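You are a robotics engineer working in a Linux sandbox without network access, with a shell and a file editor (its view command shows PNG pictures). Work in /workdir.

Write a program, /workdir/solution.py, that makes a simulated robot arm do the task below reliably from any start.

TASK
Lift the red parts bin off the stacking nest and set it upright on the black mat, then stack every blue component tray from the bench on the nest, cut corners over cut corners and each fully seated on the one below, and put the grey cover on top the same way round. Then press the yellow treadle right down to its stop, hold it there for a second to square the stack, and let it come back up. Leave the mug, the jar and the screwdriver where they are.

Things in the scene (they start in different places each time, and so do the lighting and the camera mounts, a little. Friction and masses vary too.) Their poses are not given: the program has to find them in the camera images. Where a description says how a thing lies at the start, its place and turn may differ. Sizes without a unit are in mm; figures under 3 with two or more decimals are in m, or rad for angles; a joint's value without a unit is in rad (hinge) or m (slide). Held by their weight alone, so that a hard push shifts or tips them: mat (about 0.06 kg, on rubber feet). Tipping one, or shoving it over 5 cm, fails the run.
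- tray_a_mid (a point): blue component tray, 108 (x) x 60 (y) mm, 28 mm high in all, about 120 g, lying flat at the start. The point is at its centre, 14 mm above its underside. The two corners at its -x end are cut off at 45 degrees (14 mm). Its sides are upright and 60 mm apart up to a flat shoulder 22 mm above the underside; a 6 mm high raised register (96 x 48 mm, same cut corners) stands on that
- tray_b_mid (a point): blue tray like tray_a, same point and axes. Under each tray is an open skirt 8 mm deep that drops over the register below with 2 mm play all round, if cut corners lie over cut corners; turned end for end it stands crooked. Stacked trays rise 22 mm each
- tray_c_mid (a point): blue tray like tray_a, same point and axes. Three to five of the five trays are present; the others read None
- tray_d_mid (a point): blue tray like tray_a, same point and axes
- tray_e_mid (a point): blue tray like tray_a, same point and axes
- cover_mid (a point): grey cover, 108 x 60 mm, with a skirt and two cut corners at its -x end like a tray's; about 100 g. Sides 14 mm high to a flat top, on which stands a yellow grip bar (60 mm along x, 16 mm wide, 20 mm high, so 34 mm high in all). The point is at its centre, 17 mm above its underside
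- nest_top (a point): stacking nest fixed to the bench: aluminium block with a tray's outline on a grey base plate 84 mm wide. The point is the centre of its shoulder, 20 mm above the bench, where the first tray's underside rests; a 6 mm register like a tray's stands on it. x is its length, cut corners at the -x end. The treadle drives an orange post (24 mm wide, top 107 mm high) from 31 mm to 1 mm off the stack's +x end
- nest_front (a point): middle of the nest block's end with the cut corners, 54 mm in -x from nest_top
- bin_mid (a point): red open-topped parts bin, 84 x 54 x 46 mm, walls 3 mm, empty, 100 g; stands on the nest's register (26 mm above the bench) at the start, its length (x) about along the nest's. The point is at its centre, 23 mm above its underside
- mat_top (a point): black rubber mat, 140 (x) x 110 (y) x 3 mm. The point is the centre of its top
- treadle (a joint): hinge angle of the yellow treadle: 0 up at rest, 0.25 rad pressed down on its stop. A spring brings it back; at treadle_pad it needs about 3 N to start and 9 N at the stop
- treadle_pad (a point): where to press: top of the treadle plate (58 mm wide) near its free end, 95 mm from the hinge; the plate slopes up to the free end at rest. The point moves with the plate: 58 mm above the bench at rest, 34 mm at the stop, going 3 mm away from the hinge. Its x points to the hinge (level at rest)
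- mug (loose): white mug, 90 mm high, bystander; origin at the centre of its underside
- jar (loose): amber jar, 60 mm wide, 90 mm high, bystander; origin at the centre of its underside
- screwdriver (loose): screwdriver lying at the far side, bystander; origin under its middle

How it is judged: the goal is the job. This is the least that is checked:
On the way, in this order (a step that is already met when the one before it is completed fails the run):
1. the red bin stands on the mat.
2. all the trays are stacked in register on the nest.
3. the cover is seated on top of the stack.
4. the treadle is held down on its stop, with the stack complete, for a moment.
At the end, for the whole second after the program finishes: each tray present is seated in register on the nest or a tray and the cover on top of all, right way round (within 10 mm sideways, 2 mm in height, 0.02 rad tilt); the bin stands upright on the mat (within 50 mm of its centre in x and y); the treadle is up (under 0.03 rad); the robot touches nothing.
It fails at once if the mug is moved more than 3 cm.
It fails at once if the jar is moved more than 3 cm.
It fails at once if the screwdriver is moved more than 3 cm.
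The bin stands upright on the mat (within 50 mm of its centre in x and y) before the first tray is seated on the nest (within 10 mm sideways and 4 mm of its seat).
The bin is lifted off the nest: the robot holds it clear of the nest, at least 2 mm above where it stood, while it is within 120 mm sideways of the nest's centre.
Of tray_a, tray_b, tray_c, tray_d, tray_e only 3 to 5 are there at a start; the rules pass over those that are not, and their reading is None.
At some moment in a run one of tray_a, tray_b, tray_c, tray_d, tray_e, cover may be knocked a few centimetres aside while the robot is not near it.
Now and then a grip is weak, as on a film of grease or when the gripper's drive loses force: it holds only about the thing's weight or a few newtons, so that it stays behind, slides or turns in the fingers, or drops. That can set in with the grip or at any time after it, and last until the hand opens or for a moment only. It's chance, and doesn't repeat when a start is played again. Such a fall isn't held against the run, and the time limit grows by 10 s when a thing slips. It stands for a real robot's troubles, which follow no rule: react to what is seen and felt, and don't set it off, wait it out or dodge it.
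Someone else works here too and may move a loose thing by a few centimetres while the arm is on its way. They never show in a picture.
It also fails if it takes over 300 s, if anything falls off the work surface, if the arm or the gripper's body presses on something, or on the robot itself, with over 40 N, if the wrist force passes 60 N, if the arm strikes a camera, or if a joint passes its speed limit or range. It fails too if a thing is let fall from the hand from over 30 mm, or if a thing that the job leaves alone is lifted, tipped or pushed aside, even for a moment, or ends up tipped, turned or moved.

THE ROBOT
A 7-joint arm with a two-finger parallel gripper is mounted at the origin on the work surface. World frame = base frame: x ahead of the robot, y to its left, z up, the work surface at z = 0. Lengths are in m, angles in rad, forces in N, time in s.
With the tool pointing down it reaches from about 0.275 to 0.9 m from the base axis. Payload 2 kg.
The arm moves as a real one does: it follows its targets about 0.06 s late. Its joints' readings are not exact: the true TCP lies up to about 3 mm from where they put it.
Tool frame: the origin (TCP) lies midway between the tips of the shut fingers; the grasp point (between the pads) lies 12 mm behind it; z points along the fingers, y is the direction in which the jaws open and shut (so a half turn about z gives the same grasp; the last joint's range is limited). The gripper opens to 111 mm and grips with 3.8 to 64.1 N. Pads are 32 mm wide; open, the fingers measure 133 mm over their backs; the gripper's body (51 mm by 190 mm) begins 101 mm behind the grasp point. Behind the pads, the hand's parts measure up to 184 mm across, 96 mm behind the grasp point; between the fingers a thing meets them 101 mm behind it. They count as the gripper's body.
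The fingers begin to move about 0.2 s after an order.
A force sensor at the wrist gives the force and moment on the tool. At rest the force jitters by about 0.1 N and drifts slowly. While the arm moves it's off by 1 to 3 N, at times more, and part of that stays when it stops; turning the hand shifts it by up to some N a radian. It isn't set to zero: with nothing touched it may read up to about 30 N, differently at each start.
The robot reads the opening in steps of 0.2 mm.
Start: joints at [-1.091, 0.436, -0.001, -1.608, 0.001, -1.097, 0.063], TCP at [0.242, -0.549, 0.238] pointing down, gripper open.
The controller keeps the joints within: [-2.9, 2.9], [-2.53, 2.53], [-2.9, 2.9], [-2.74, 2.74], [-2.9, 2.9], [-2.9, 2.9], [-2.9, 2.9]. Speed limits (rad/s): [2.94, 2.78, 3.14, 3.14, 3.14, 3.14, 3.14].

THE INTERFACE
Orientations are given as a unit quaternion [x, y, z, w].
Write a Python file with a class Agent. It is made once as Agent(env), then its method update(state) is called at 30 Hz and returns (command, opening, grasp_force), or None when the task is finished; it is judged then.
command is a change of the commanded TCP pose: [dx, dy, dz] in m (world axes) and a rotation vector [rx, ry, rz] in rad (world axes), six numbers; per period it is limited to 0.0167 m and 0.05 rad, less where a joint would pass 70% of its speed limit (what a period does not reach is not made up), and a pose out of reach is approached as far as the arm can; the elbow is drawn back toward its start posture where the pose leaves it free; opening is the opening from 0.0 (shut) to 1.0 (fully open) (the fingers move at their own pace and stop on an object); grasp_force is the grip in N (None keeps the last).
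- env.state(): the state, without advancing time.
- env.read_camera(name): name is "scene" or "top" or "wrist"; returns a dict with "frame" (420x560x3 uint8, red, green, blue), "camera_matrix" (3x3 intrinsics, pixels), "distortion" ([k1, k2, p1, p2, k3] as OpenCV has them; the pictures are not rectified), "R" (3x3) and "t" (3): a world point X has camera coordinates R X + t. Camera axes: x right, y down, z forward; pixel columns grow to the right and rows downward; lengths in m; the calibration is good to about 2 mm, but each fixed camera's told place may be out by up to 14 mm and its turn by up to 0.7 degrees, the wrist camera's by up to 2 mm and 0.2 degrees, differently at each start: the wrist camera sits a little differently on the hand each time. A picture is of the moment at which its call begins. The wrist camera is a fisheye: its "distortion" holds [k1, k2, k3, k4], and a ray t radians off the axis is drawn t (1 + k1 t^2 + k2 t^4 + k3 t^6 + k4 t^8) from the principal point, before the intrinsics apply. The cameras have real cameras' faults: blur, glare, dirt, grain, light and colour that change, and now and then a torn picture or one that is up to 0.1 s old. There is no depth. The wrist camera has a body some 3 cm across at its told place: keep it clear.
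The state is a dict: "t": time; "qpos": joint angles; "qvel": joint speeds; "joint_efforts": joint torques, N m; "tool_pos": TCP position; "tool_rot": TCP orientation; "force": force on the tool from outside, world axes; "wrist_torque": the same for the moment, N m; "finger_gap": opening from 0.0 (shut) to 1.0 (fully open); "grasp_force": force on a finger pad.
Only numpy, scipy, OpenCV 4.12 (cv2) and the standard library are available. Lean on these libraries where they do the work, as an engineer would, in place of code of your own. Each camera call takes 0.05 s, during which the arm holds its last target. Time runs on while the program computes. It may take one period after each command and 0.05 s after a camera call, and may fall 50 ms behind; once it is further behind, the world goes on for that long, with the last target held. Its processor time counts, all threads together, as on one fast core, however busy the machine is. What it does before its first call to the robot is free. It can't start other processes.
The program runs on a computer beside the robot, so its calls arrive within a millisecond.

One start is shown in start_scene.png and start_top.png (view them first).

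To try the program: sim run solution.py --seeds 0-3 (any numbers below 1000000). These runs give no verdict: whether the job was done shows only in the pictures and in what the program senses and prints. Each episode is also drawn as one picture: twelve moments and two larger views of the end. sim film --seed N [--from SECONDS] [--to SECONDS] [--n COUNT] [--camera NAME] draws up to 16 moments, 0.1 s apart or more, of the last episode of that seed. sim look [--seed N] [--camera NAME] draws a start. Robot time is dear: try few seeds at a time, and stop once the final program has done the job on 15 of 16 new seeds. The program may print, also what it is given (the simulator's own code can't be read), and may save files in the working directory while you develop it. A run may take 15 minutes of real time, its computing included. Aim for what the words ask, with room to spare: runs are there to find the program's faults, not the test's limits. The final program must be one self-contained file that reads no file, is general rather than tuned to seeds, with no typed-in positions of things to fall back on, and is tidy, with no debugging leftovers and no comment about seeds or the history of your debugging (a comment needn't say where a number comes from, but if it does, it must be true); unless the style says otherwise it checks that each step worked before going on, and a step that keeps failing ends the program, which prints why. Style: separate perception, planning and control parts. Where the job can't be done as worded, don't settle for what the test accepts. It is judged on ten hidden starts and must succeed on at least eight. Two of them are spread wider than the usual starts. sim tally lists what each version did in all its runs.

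View /workdir/start_scene.png

View /workdir/start_top.png

```bash
cd /workdir; ls -la; sim --help; nproc; python3 -c "import cv2, scipy, numpy; print(cv2.__version__, scipy.__version__, numpy.__version__)"; python3 --version; pip list 2>/dev/null
```

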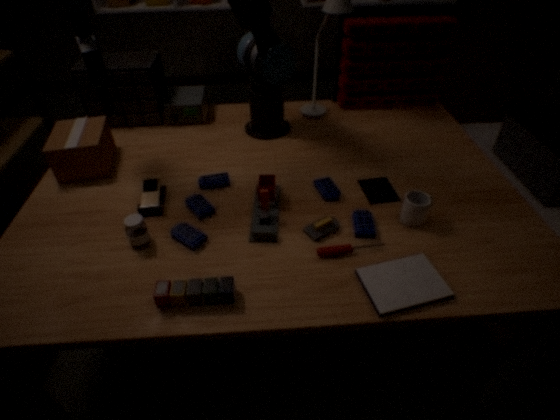

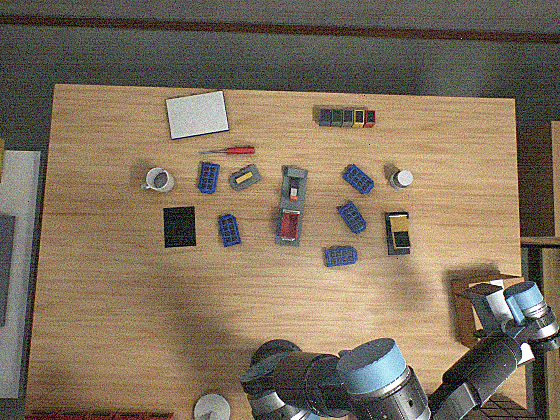

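```text
total 860
drwxr-xr-x  3 agent agent   4096 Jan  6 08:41 .
drwxr-xr-x 23 root  root    4096 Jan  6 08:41 ..
drwxr-xr-x  2 agent agent   4096 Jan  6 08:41 pics
-rw-r--r--  1 agent agent 260838 Jan  1  1970 start_scene.png
-rw-r--r--  1 agent agent 604012 Jan  1  1970 start_top.png
usage: sim [-h] {run,look,film,tally} ...

positional arguments:
  {run,look,film,tally}

options:
  -h, --help            show this help message and exit
4
4.12.0 1.16.1 2.3.5
Python 3.13.15
```

```bash
cd /workdir; sim run --help; sim look --help; sim film --help; sim tally --help; ls pics; python3 -c "
import cv2
a=cv2.imread('start_top.png'); cv2.imwrite('/tmp/a.png', cv2.resize(a[100:290,130:430],None,fx=4,fy=4,interpolation=cv2.INTER_CUBIC))"
```

View /tmp/a.png

```text
usage: sim run [-h] [--seeds SEEDS] [--film] program

positional arguments:
  program

options:
  -h, --help     show this help message and exit
  --seeds SEEDS
  --film
usage: sim look [-h] [--seed SEED] [--camera CAMERA]

options:
  -h, --help       show this help message and exit
  --seed SEED
  --camera CAMERA
usage: sim film [-h] [--seed SEED] [--from START] [--to STOP] [--n N]
                [--camera CAMERA]

options:
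  -h, --help       show this help message and exit
  --seed SEED
  --from START
  --to STOP
  --n N
  --camera CAMERA
usage: sim tally [-h] [program]

positional arguments:
  program

options:
  -h, --help  show this help message and exit
```

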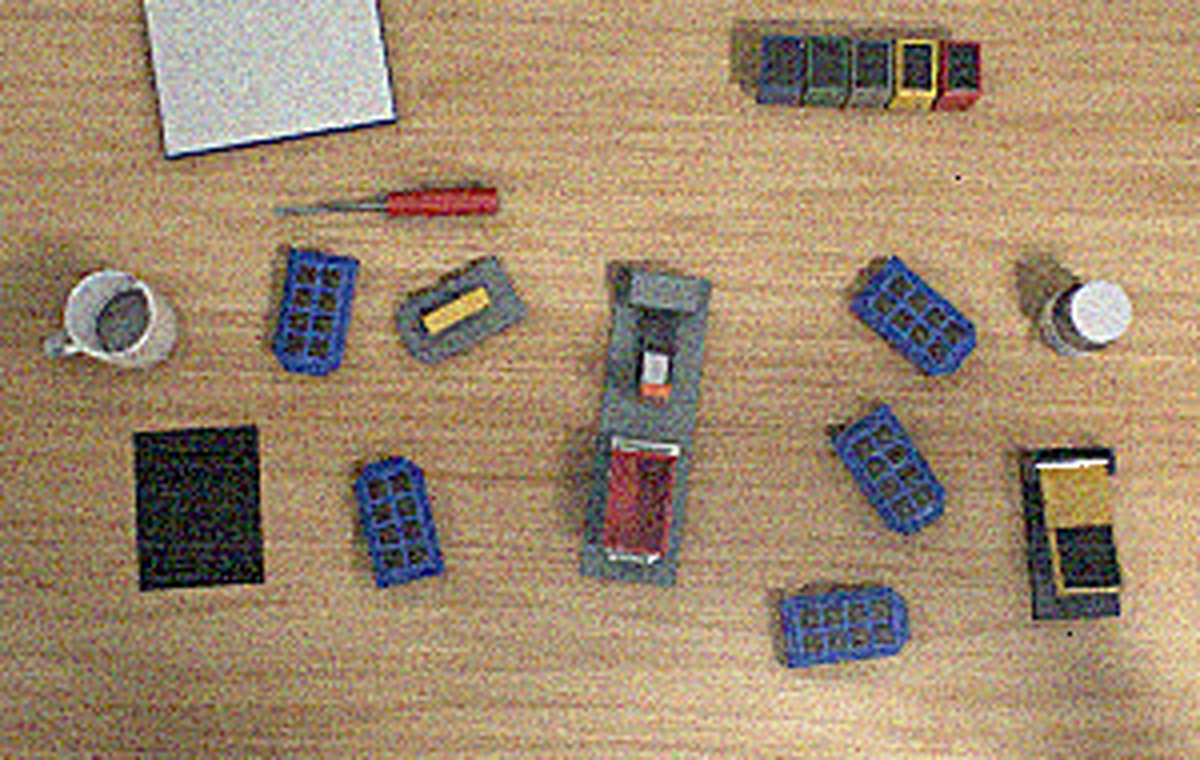

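```bash
cd /workdir; for s in 1 2 3 4 5 6 7 8; do sim look --seed $s --camera top; done; sim look --seed 1 --camera wrist; sim look --seed 1 --camera scene; ls pics
```

```text
picture: /workdir/pics/look_1.png
picture: /workdir/pics/look_2.png
picture: /workdir/pics/look_3.png
picture: /workdir/pics/look_4.png
picture: /workdir/pics/look_5.png
picture: /workdir/pics/look_6.png
picture: /workdir/pics/look_7.png
picture: /workdir/pics/look_8.png
picture: /workdir/pics/look_9.png
picture: /workdir/pics/look_10.png
look_1.png
look_10.png
look_2.png
look_3.png
look_4.png
look_5.png
look_6.png
look_7.png
look_8.png
look_9.png
```

```bash
cd /workdir; python3 -c "
import cv2,numpy as np
im=[cv2.imread(f'pics/look_{i}.png') for i in range(1,11)]
print([i.shape for i in im])
cv2.imwrite('/tmp/a.png', np.vstack([np.hstack(im[0:3]),np.hstack(im[3:6]),np.hstack(im[6:9])]))"
```

View /tmp/a.png

```text
[(420, 560, 3), (420, 560, 3), (420, 560, 3), (420, 560, 3), (420, 560, 3), (420, 560, 3), (420, 560, 3), (420, 560, 3), (420, 560, 3), (420, 560, 3)]
```

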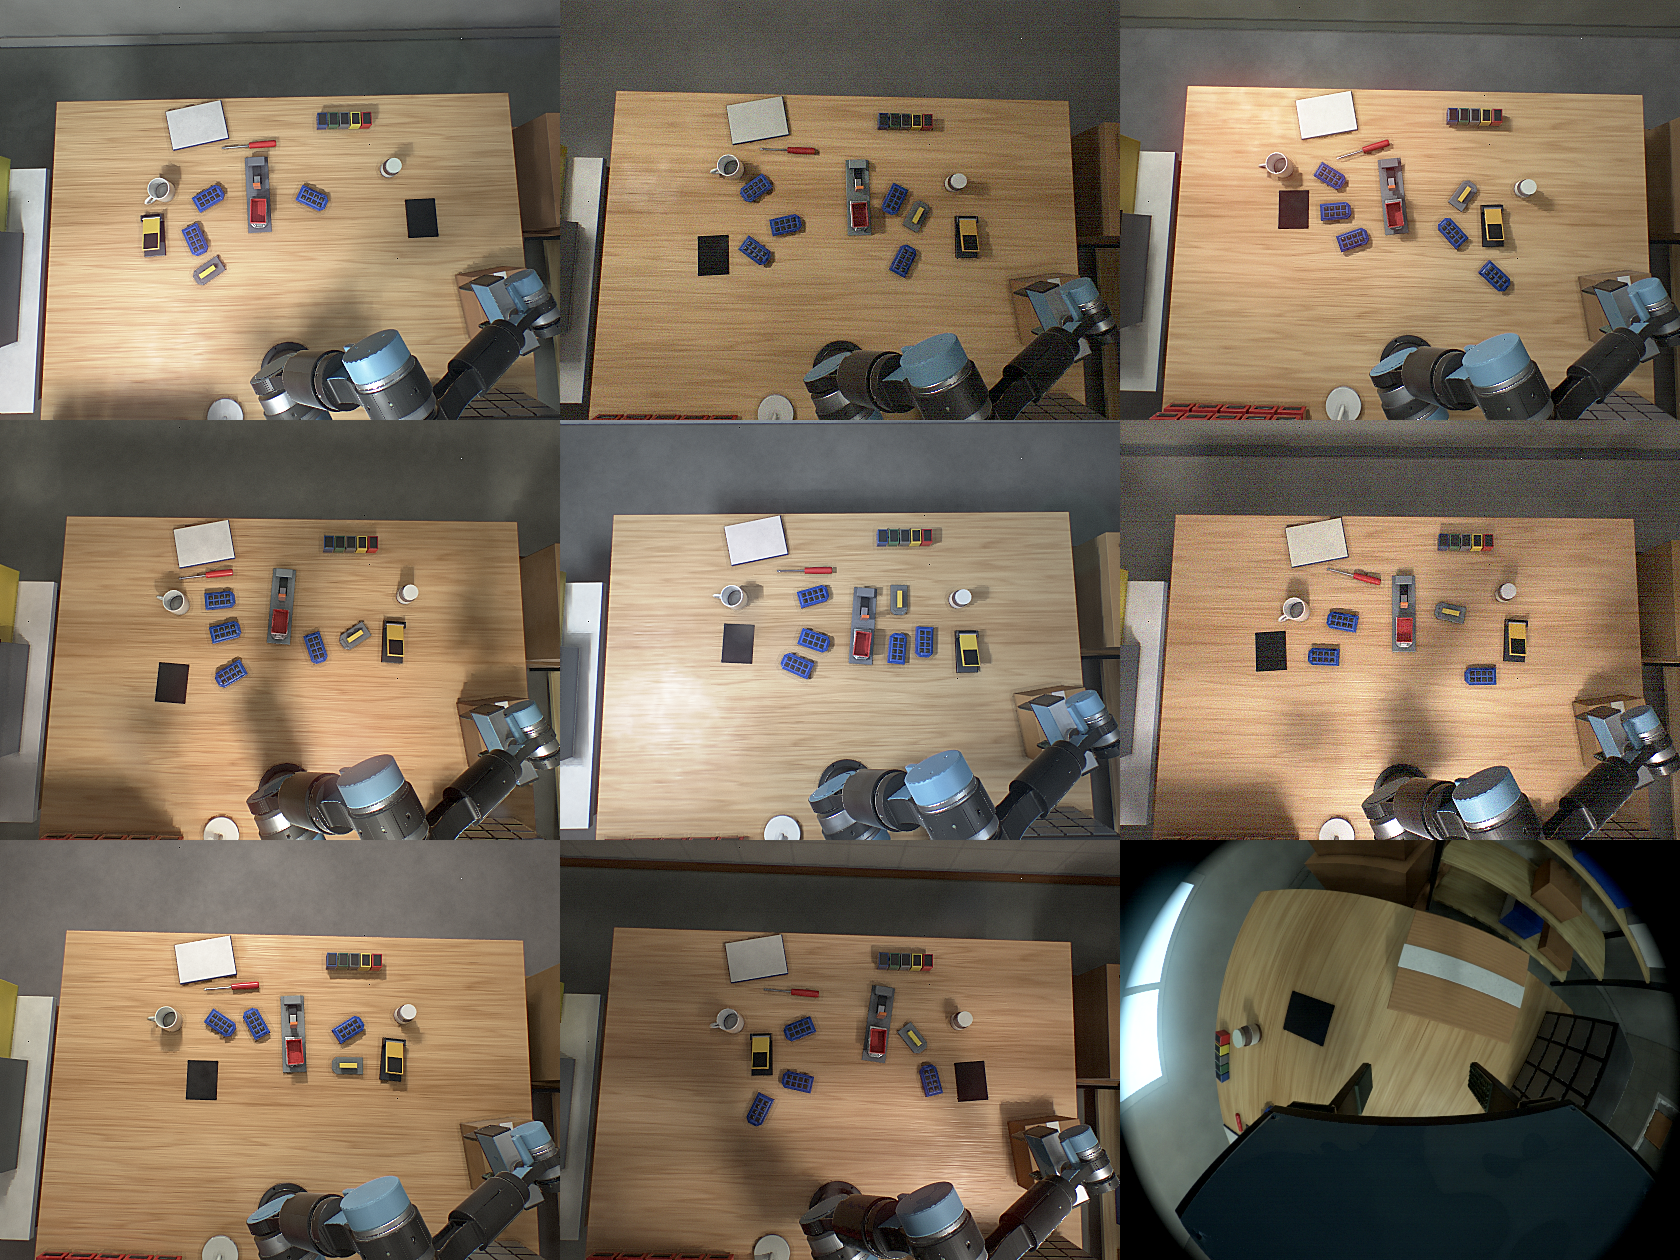

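```bash
mkdir -p /workdir/dev /workdir/data; cd /workdir; cat > dev/probe0.py <<'E'
import numpy as np, pickle, time
from scipy.spatial.transform import Rotation as Rot
np.set_printoptions(precision=4,suppress=True)
class Agent:
    def __init__(s,env):
        s.env=env; s.g=s.run()
    def update(s,st):
        s.st=st
        return next(s.g,None)
    def run(s):
        print(s.st)
        D={}
        for n in ('top','scene','wrist'):
            c=s.env.read_camera(n); D[n]=c
            print(n,{k:v for k,v in c.items() if k!='frame'}, -np.array(c['R']).T@c['t'])
        Rt=Rot.from_quat(s.st['tool_rot']).as_matrix(); p=np.array(s.st['tool_pos'])
        print('tool R',Rt)
        c=D['wrist']; R=np.array(c['R'])
        print('cam in tool',Rt.T@(-R.T@c['t']-p), Rt.T@R.T)
        for i in range(3):
            yield np.zeros(6),1.0,None
            print(s.st['t'])
E
sim run dev/probe0.py --seeds 1
```

```text
seed 1: ran (1.55 s)
  peaks (forces smoothed over 0.04 s; joint_speed as a share of its limit): {'wrist_N': 0.02, 'joint_speed': 0.0}
  printed:
    {'t': 0.0, 'qpos': array([-1.0906,  0.4363, -0.0011, -1.6082,  0.0007, -1.0971,  0.063 ]), 'qvel': array([-0.0014, -0.0001,  0.0018,  0.0014,  0.0011,  0.0013,  0.0006]), 'joint_efforts': array([ -0.0417, -44.9115,  -2.0408,  15.2857,  -0.662 ,   0.0132,
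             0.0463]), 'tool_pos': array([ 0.2425, -0.5488,  0.2384]), 'tool_rot': array([ 0.8378, -0.5459,  0.    , -0.0001]), 'force': array([ 1.587 , -9.8283, -4.4956]), 'wrist_torque': array([ 0.0284, -0.0112,  0.01  ]), 'grasp_force': 0.0, 'finger_gap': 0.9998381003777658}
    top {'camera_matrix': array([[428.3912,   0.    , 276.7963],
           [  0.    , 428.3912, 189.9787],
           [  0.    ,   0.    ,   1.    ]]), 'distortion': array([0., 0., 0., 0., 0.]), 'R': array([[-0.0201, -0.9998, -0.0085],
           [-0.9911,  0.021 , -0.1313],
           [ 0.1315,  0.0058, -0.9913]]), 't': array([0.0611, 0.6102, 1.4749])} [0.4121 0.0397 1.5427]
    scene {'camera_matrix': array([[376.075,   0.   , 280.375],
           [  0.   , 375.9  , 209.85 ],
           [  0.   ,   0.   ,   1.   ]]), 'distortion': array([-0.028 ,  0.0185,  0.    ,  0.    ,  0.    ]), 'R': array([[ 0.1029,  0.9946,  0.0096],
           [ 0.6562, -0.0606, -0.7522],
           [-0.7476,  0.0837, -0.6589]]), 't': array([-0.1062, -0.3621,  1.6195])} [ 1.4592 -0.0519  0.7957]
    wrist {'camera_matrix': array([[187.18 ,   0.   , 288.32 ],
           [  0.   , 187.495, 211.285],
           [  0.   ,   0.   ,   1.   ]]), 'distortion': array([-0.0185, -0.0072,  0.0015, -0.0001]), 'R': array([[-0.9148, -0.4038,  0.0003],
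           [-0.3918,  0.8878,  0.2412],
           [-0.0977,  0.2206, -0.9705]]), 't': array([0.0151, 0.5498, 0.5865])} [ 0.2865 -0.6115  0.4366]
    tool R [[ 0.404  -0.9148  0.0001]
     [-0.9148 -0.404   0.0001]
     [-0.0001 -0.0002 -1.    ]]
    cam in tool [ 0.0751 -0.015  -0.1981] [[-0.0002 -0.9705 -0.2412]
     [ 1.     -0.0003  0.0004]
     [-0.0004 -0.2412  0.9705]]
    0.1833
    0.2167
    0.25
seed 1 drawn, picture: /workdir/pics/film_1_1.png
1 run
```

```bash
cd /workdir; cat > dev/probe1.py <<'E'
import numpy as np, pickle, time, cv2, os
from scipy.spatial.transform import Rotation as Rot
np.set_printoptions(precision=4,suppress=True,linewidth=200)
def down(yaw): 
    c,s=np.cos(yaw),np.sin(yaw); return np.array([[c,s,0],[s,-c,0],[0,0,-1.]])
def wrap(a): return (a+np.pi)%(2*np.pi)-np.pi
class Agent:
    def __init__(s,env):
        s.env=env; s.g=s.run(); s.op=1.0; s.f=30; s.D=[]; s.log=[]
    def update(s,st):
        s.st=st; s.log.append(st)
        return next(s.g,None)
    def shot(s,n,tag,k=1):
        for i in range(k):
            c=s.env.read_camera(n); c['st']=s.env.state(); c['tag']=tag; c['name']=n; s.D.append(c)
        return c
    def wait(s,n):
        for i in range(n): yield np.zeros(6),s.op,s.f
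    def move(s,p,yaw,v=0.3):
        p=np.array(p,float); d=p-s.p; dy=yaw-s.yaw
        T=max(np.linalg.norm(d)/v*1.5,abs(dy)/1.2*1.5,0.4); n=int(T*30)+1
        u=np.linspace(0,1,n+1); u=u*u*(3-2*u)
        for a in np.diff(u): yield np.r_[d*a,0,0,dy*a],s.op,s.f
        s.p=p; s.yaw=yaw
        yield from s.wait(10)
        R=Rot.from_quat(s.st['tool_rot']).as_matrix()
        print('t%.1f'%s.st['t'],p,yaw,'err mm',(s.st['tool_pos']-p)*1e3,Rot.from_matrix(R@down(yaw).T).as_rotvec(),'q',s.st['qpos'],'F',s.st['force'])
    def run(s):
        s.p=np.array(s.st['tool_pos']); R=Rot.from_quat(s.st['tool_rot']).as_matrix(); s.yaw=np.arctan2(R[1,0],R[0,0])
        c=s.shot('top','start',6); s.shot('scene','start',3)
        im=np.mean([d['frame'] for d in s.D[:6]],0).astype(np.float32)
        def plane(uv,z):
            o=-c['R'].T@c['t']; d=c['R'].T@np.linalg.solve(c['camera_matrix'],np.r_[uv,1]); return o+d*(z-o[2])/d[2]
        def blobs(m,z,amin):
            m=cv2.morphologyEx(m.astype(np.uint8),cv2.MORPH_CLOSE,np.ones((5,5)))
            out=[]
            for k in cv2.findContours(m,cv2.RETR_EXTERNAL,cv2.CHAIN_APPROX_NONE)[0]:
                if cv2.contourArea(k)<amin: continue
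                P=np.array([plane(u,z)[:2] for u in k[:,0]],np.float32)
                (x,y),(w,h),a=cv2.minAreaRect(P)
                if 0.3<x<0.76 and abs(y)<0.55: out.append((x,y,np.radians(a if w>h else a+90),max(w,h),min(w,h)))
            return out
        im=cv2.GaussianBlur(im,(0,0),1)
        trays=blobs(im[...,2]>1.25*im[...,0]+5,0.025,200)
        bins=[b for b in blobs(im[...,0]>2.2*im[...,1],0.06,120) if b[4]>0.04]
        yel=blobs((im[...,1]>1.9*im[...,2])&(im[...,1]>0.75*im[...,0]),0.04,20)
        print(np.array(trays),np.array(bins),np.array(yel))
        def near(a,ref): return ref+wrap(2*(a-ref))/2
        b=bins[0]; by=near(b[2],0)
        yield from s.move([0.42,-0.3,0.25],0)
        s.shot('wrist','survey',2)
        for z in (0.2,0.12):
            yield from s.move([b[0],b[1],z],by); s.shot('wrist','bin',2)
        s.op=0.8
        yield from s.move([b[0],b[1],0.05],by,0.1); s.shot('wrist','bin',2)
        s.op=0; yield from s.wait(35); print('gap',s.st['finger_gap']*111,s.st['grasp_force']); s.shot('wrist','binheld',1)
        yield from s.move([b[0],b[1],0.12],by,0.1); s.shot('wrist','binheld',2)
        yield from s.move([0.36,0.0,0.12],by)
        yield from s.move([0.36,0.0,0.028],by,0.1)
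        s.op=0.8; yield from s.wait(20)
        yield from s.move([0.36,0.0,0.15],by)
        for z in (0.15,0.09,0.05):
            yield from s.move([b[0],b[1],z],by); s.shot('wrist','nest',2)
        yield from s.move([b[0],b[1],0.15],by)
        for y in yel[:3]:
            yield from s.move([y[0],y[1],0.15],near(y[2],0)); s.shot('wrist','yel',2)
            yield from s.move([y[0],y[1],0.09],near(y[2],0)); s.shot('wrist','yel',2)
            yield from s.move([y[0],y[1],0.15],near(y[2],0))
        t=trays[0]; ty=near(t[2],np.arctan2(t[1],t[0]))
        for z in (0.15,0.10,0.05):
            yield from s.move([t[0],t[1],z],ty); s.shot('wrist','tray',2)
        pickle.dump((s.D,s.log),open('/workdir/data/p1_%d.pk'%len([f for f in os.listdir('/workdir/data') if f.startswith('p1')]),'wb'))
E
sim run dev/probe1.py --seeds 1
```

```text
seed 1: ran (29.1 s, 0.07 s of it while the program computed)
  peaks (forces smoothed over 0.04 s; joint_speed as a share of its limit): {'wrist_N': 5.6, 'joint_speed': 0.49}
  printed:
    [[ 0.4429  0.3406  0.4335  0.1066  0.0592]
     [ 0.5807 -0.0766  1.1214  0.1054  0.0606]
     [ 0.5921  0.2929  2.0754  0.1065  0.0606]] [[0.5402 0.1152 3.121  0.0766 0.0488]] [[0.495  0.4923 1.5915 0.0493 0.0444]]
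    t2.3 [ 0.42 -0.3   0.25] 0 err mm [-0.8633 -0.9083 -0.0764] [-0.0004  0.0005 -0.0015] q [-0.6965  0.2529  0.183  -1.8438 -0.0532 -1.0497 -0.4911] F [ 2.1068 -8.6963 -4.4931]
    t5.0 [0.5402 0.1152 0.2   ] -0.02059555629012788 err mm [ 0.1199 -1.1575  0.5488] [-0.0003 -0.0009 -0.0019] q [ 0.1446  0.3643  0.1744 -1.8189 -0.076  -0.964   0.3736] F [ 1.928  -9.096  -4.3778]
    t5.8 [0.5402 0.1152 0.12  ] -0.02059555629012788 err mm [ 0.984  -0.0274  2.2276] [ 0.0007 -0.004  -0.0002] q [ 0.1975  0.4714  0.1094 -1.8828 -0.0708 -0.7871  0.3657] F [ 2.0437 -8.9212 -4.6764]
    t7.3 [0.5402 0.1152 0.05  ] -0.02059555629012788 err mm [-0.1269 -0.0811  0.1062] [ 0.0002 -0.0004 -0.    ] q [ 0.2486  0.5912  0.0418 -1.9123 -0.0391 -0.6384  0.3353] F [ 1.9283 -9.1055 -4.2869]
    gap 53.84468429573664 29.903921484947205
    t10.0 [0.5402 0.1152 0.12  ] -0.02059555629012788 err mm [-0.1074 -0.0646  0.1845] [ 0.0001 -0.0002 -0.    ] q [ 0.2859  0.4966 -0.0093 -1.8541  0.0063 -0.7907  0.2939] F [ 1.9571 -8.8653 -5.501 ]
    t11.6 [0.36 0.   0.12] -0.02059555629012788 err mm [-0.0578  0.059  -0.322 ] [-0.0001  0.0007  0.0003] q [ 0.2161  0.2526 -0.1268 -2.2836  0.0553 -0.6087  0.0681] F [ 1.9868 -9.0042 -5.7217]
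    t13.3 [0.36  0.    0.028] -0.02059555629012788 err mm [-0.6118 -0.0556 -0.2122] [ 0.0002  0.0006 -0.0001] q [ 0.1813  0.4663 -0.0946 -2.3513  0.1326 -0.3291 -0.0082] F [ 1.9572 -8.7625 -5.1719]
    t14.9 [0.36 0.   0.15] -0.02059555629012788 err mm [-1.1219 -0.463  -1.6813] [-0.0011  0.0053 -0.001 ] q [ 0.2692  0.2075 -0.184  -2.2418  0.0574 -0.7019  0.0666] F [ 1.8987 -8.6901 -4.3146]
    t16.4 [0.5402 0.1152 0.15  ] -0.02059555629012788 err mm [-0.0264  0.1498  0.7146] [ 0.0002 -0.0011  0.0003] q [ 0.3263  0.4671 -0.0635 -1.8157  0.0376 -0.8589  0.2653] F [ 1.8605 -8.9786 -4.3872]
    t17.2 [0.5402 0.1152 0.09  ] -0.02059555629012788 err mm [ 0.3546 -0.0271  1.5595] [ 0.0005 -0.0023  0.0005] q [ 0.3186  0.5471 -0.0543 -1.8636  0.0421 -0.7296  0.2609] F [ 2.0422 -8.8174 -4.2343]
    t18.1 [0.5402 0.1152 0.05  ] -0.02059555629012788 err mm [ 0.0149 -0.0471  0.6177] [ 0.0006 -0.001  -0.0004] q [ 0.3131  0.6091 -0.0475 -1.887   0.0457 -0.6454  0.2586] F [ 2.1693 -8.846  -4.3296]
    t19.1 [0.5402 0.1152 0.15  ] -0.02059555629012788 err mm [-0.7313 -0.0521 -1.9209] [-0.0008  0.0034  0.0001] q [ 0.3189  0.4697 -0.0538 -1.818   0.0323 -0.8582  0.2703] F [ 2.0468 -9.0092 -4.6489]
    t21.3 [0.495  0.4923 0.15  ] -1.5500906300683424 err mm [ 0.3239 -0.7318  0.249 ] [-0.0004  0.     -0.001 ] q [ 0.9453  0.7259 -0.1899 -1.3706  0.1439 -1.0589  2.2828] F [ 1.4653 -9.8646 -4.3257]
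    t22.2 [0.495  0.4923 0.09  ] -1.5500906300683424 err mm [0.6583 0.7227 1.7178] [ 0.0021 -0.0021  0.0001] q [ 0.9099  0.7704 -0.1237 -1.4299  0.1061 -0.9448  2.3088] F [ 1.3561 -9.9068 -4.0481]
    t23.1 [0.495  0.4923 0.15  ] -1.5500906300683424 err mm [-0.5979 -0.565  -1.3431] [-0.0021  0.002  -0.    ] q [ 0.8854  0.7003 -0.0817 -1.398   0.0608 -1.0486  2.3425] F [ 1.341  -9.5709 -4.3457]
    t25.9 [0.4429 0.3406 0.15  ] 0.4334895216929774 err mm [-0.3127  0.1768  0.2948] [ 0.0001 -0.0004  0.001 ] q [ 0.5714  0.4297  0.2044 -1.8634 -0.1122 -0.8591  0.3966] F [ 1.8856 -8.3115 -4.4543]
    t26.8 [0.4429 0.3406 0.1   ] 0.4334895216929774 err mm [0.5924 0.2743 1.0869] [ 0.0015 -0.0021 -0.0001] q [ 0.6247  0.5062  0.134  -1.8888 -0.0957 -0.7501  0.3785] F [ 1.7926 -8.6566 -4.3557]
    t27.6 [0.4429 0.3406 0.05  ] 0.4334895216929774 err mm [0.6106 0.3558 1.2871] [ 0.0017 -0.0022 -0.0001] q [ 0.6629  0.5895  0.0832 -1.9066 -0.0771 -0.6458  0.3602] F [ 1.8536 -8.4468 -4.4744]
seed 1 drawn, picture: /workdir/pics/film_2_1.png
1 run
```

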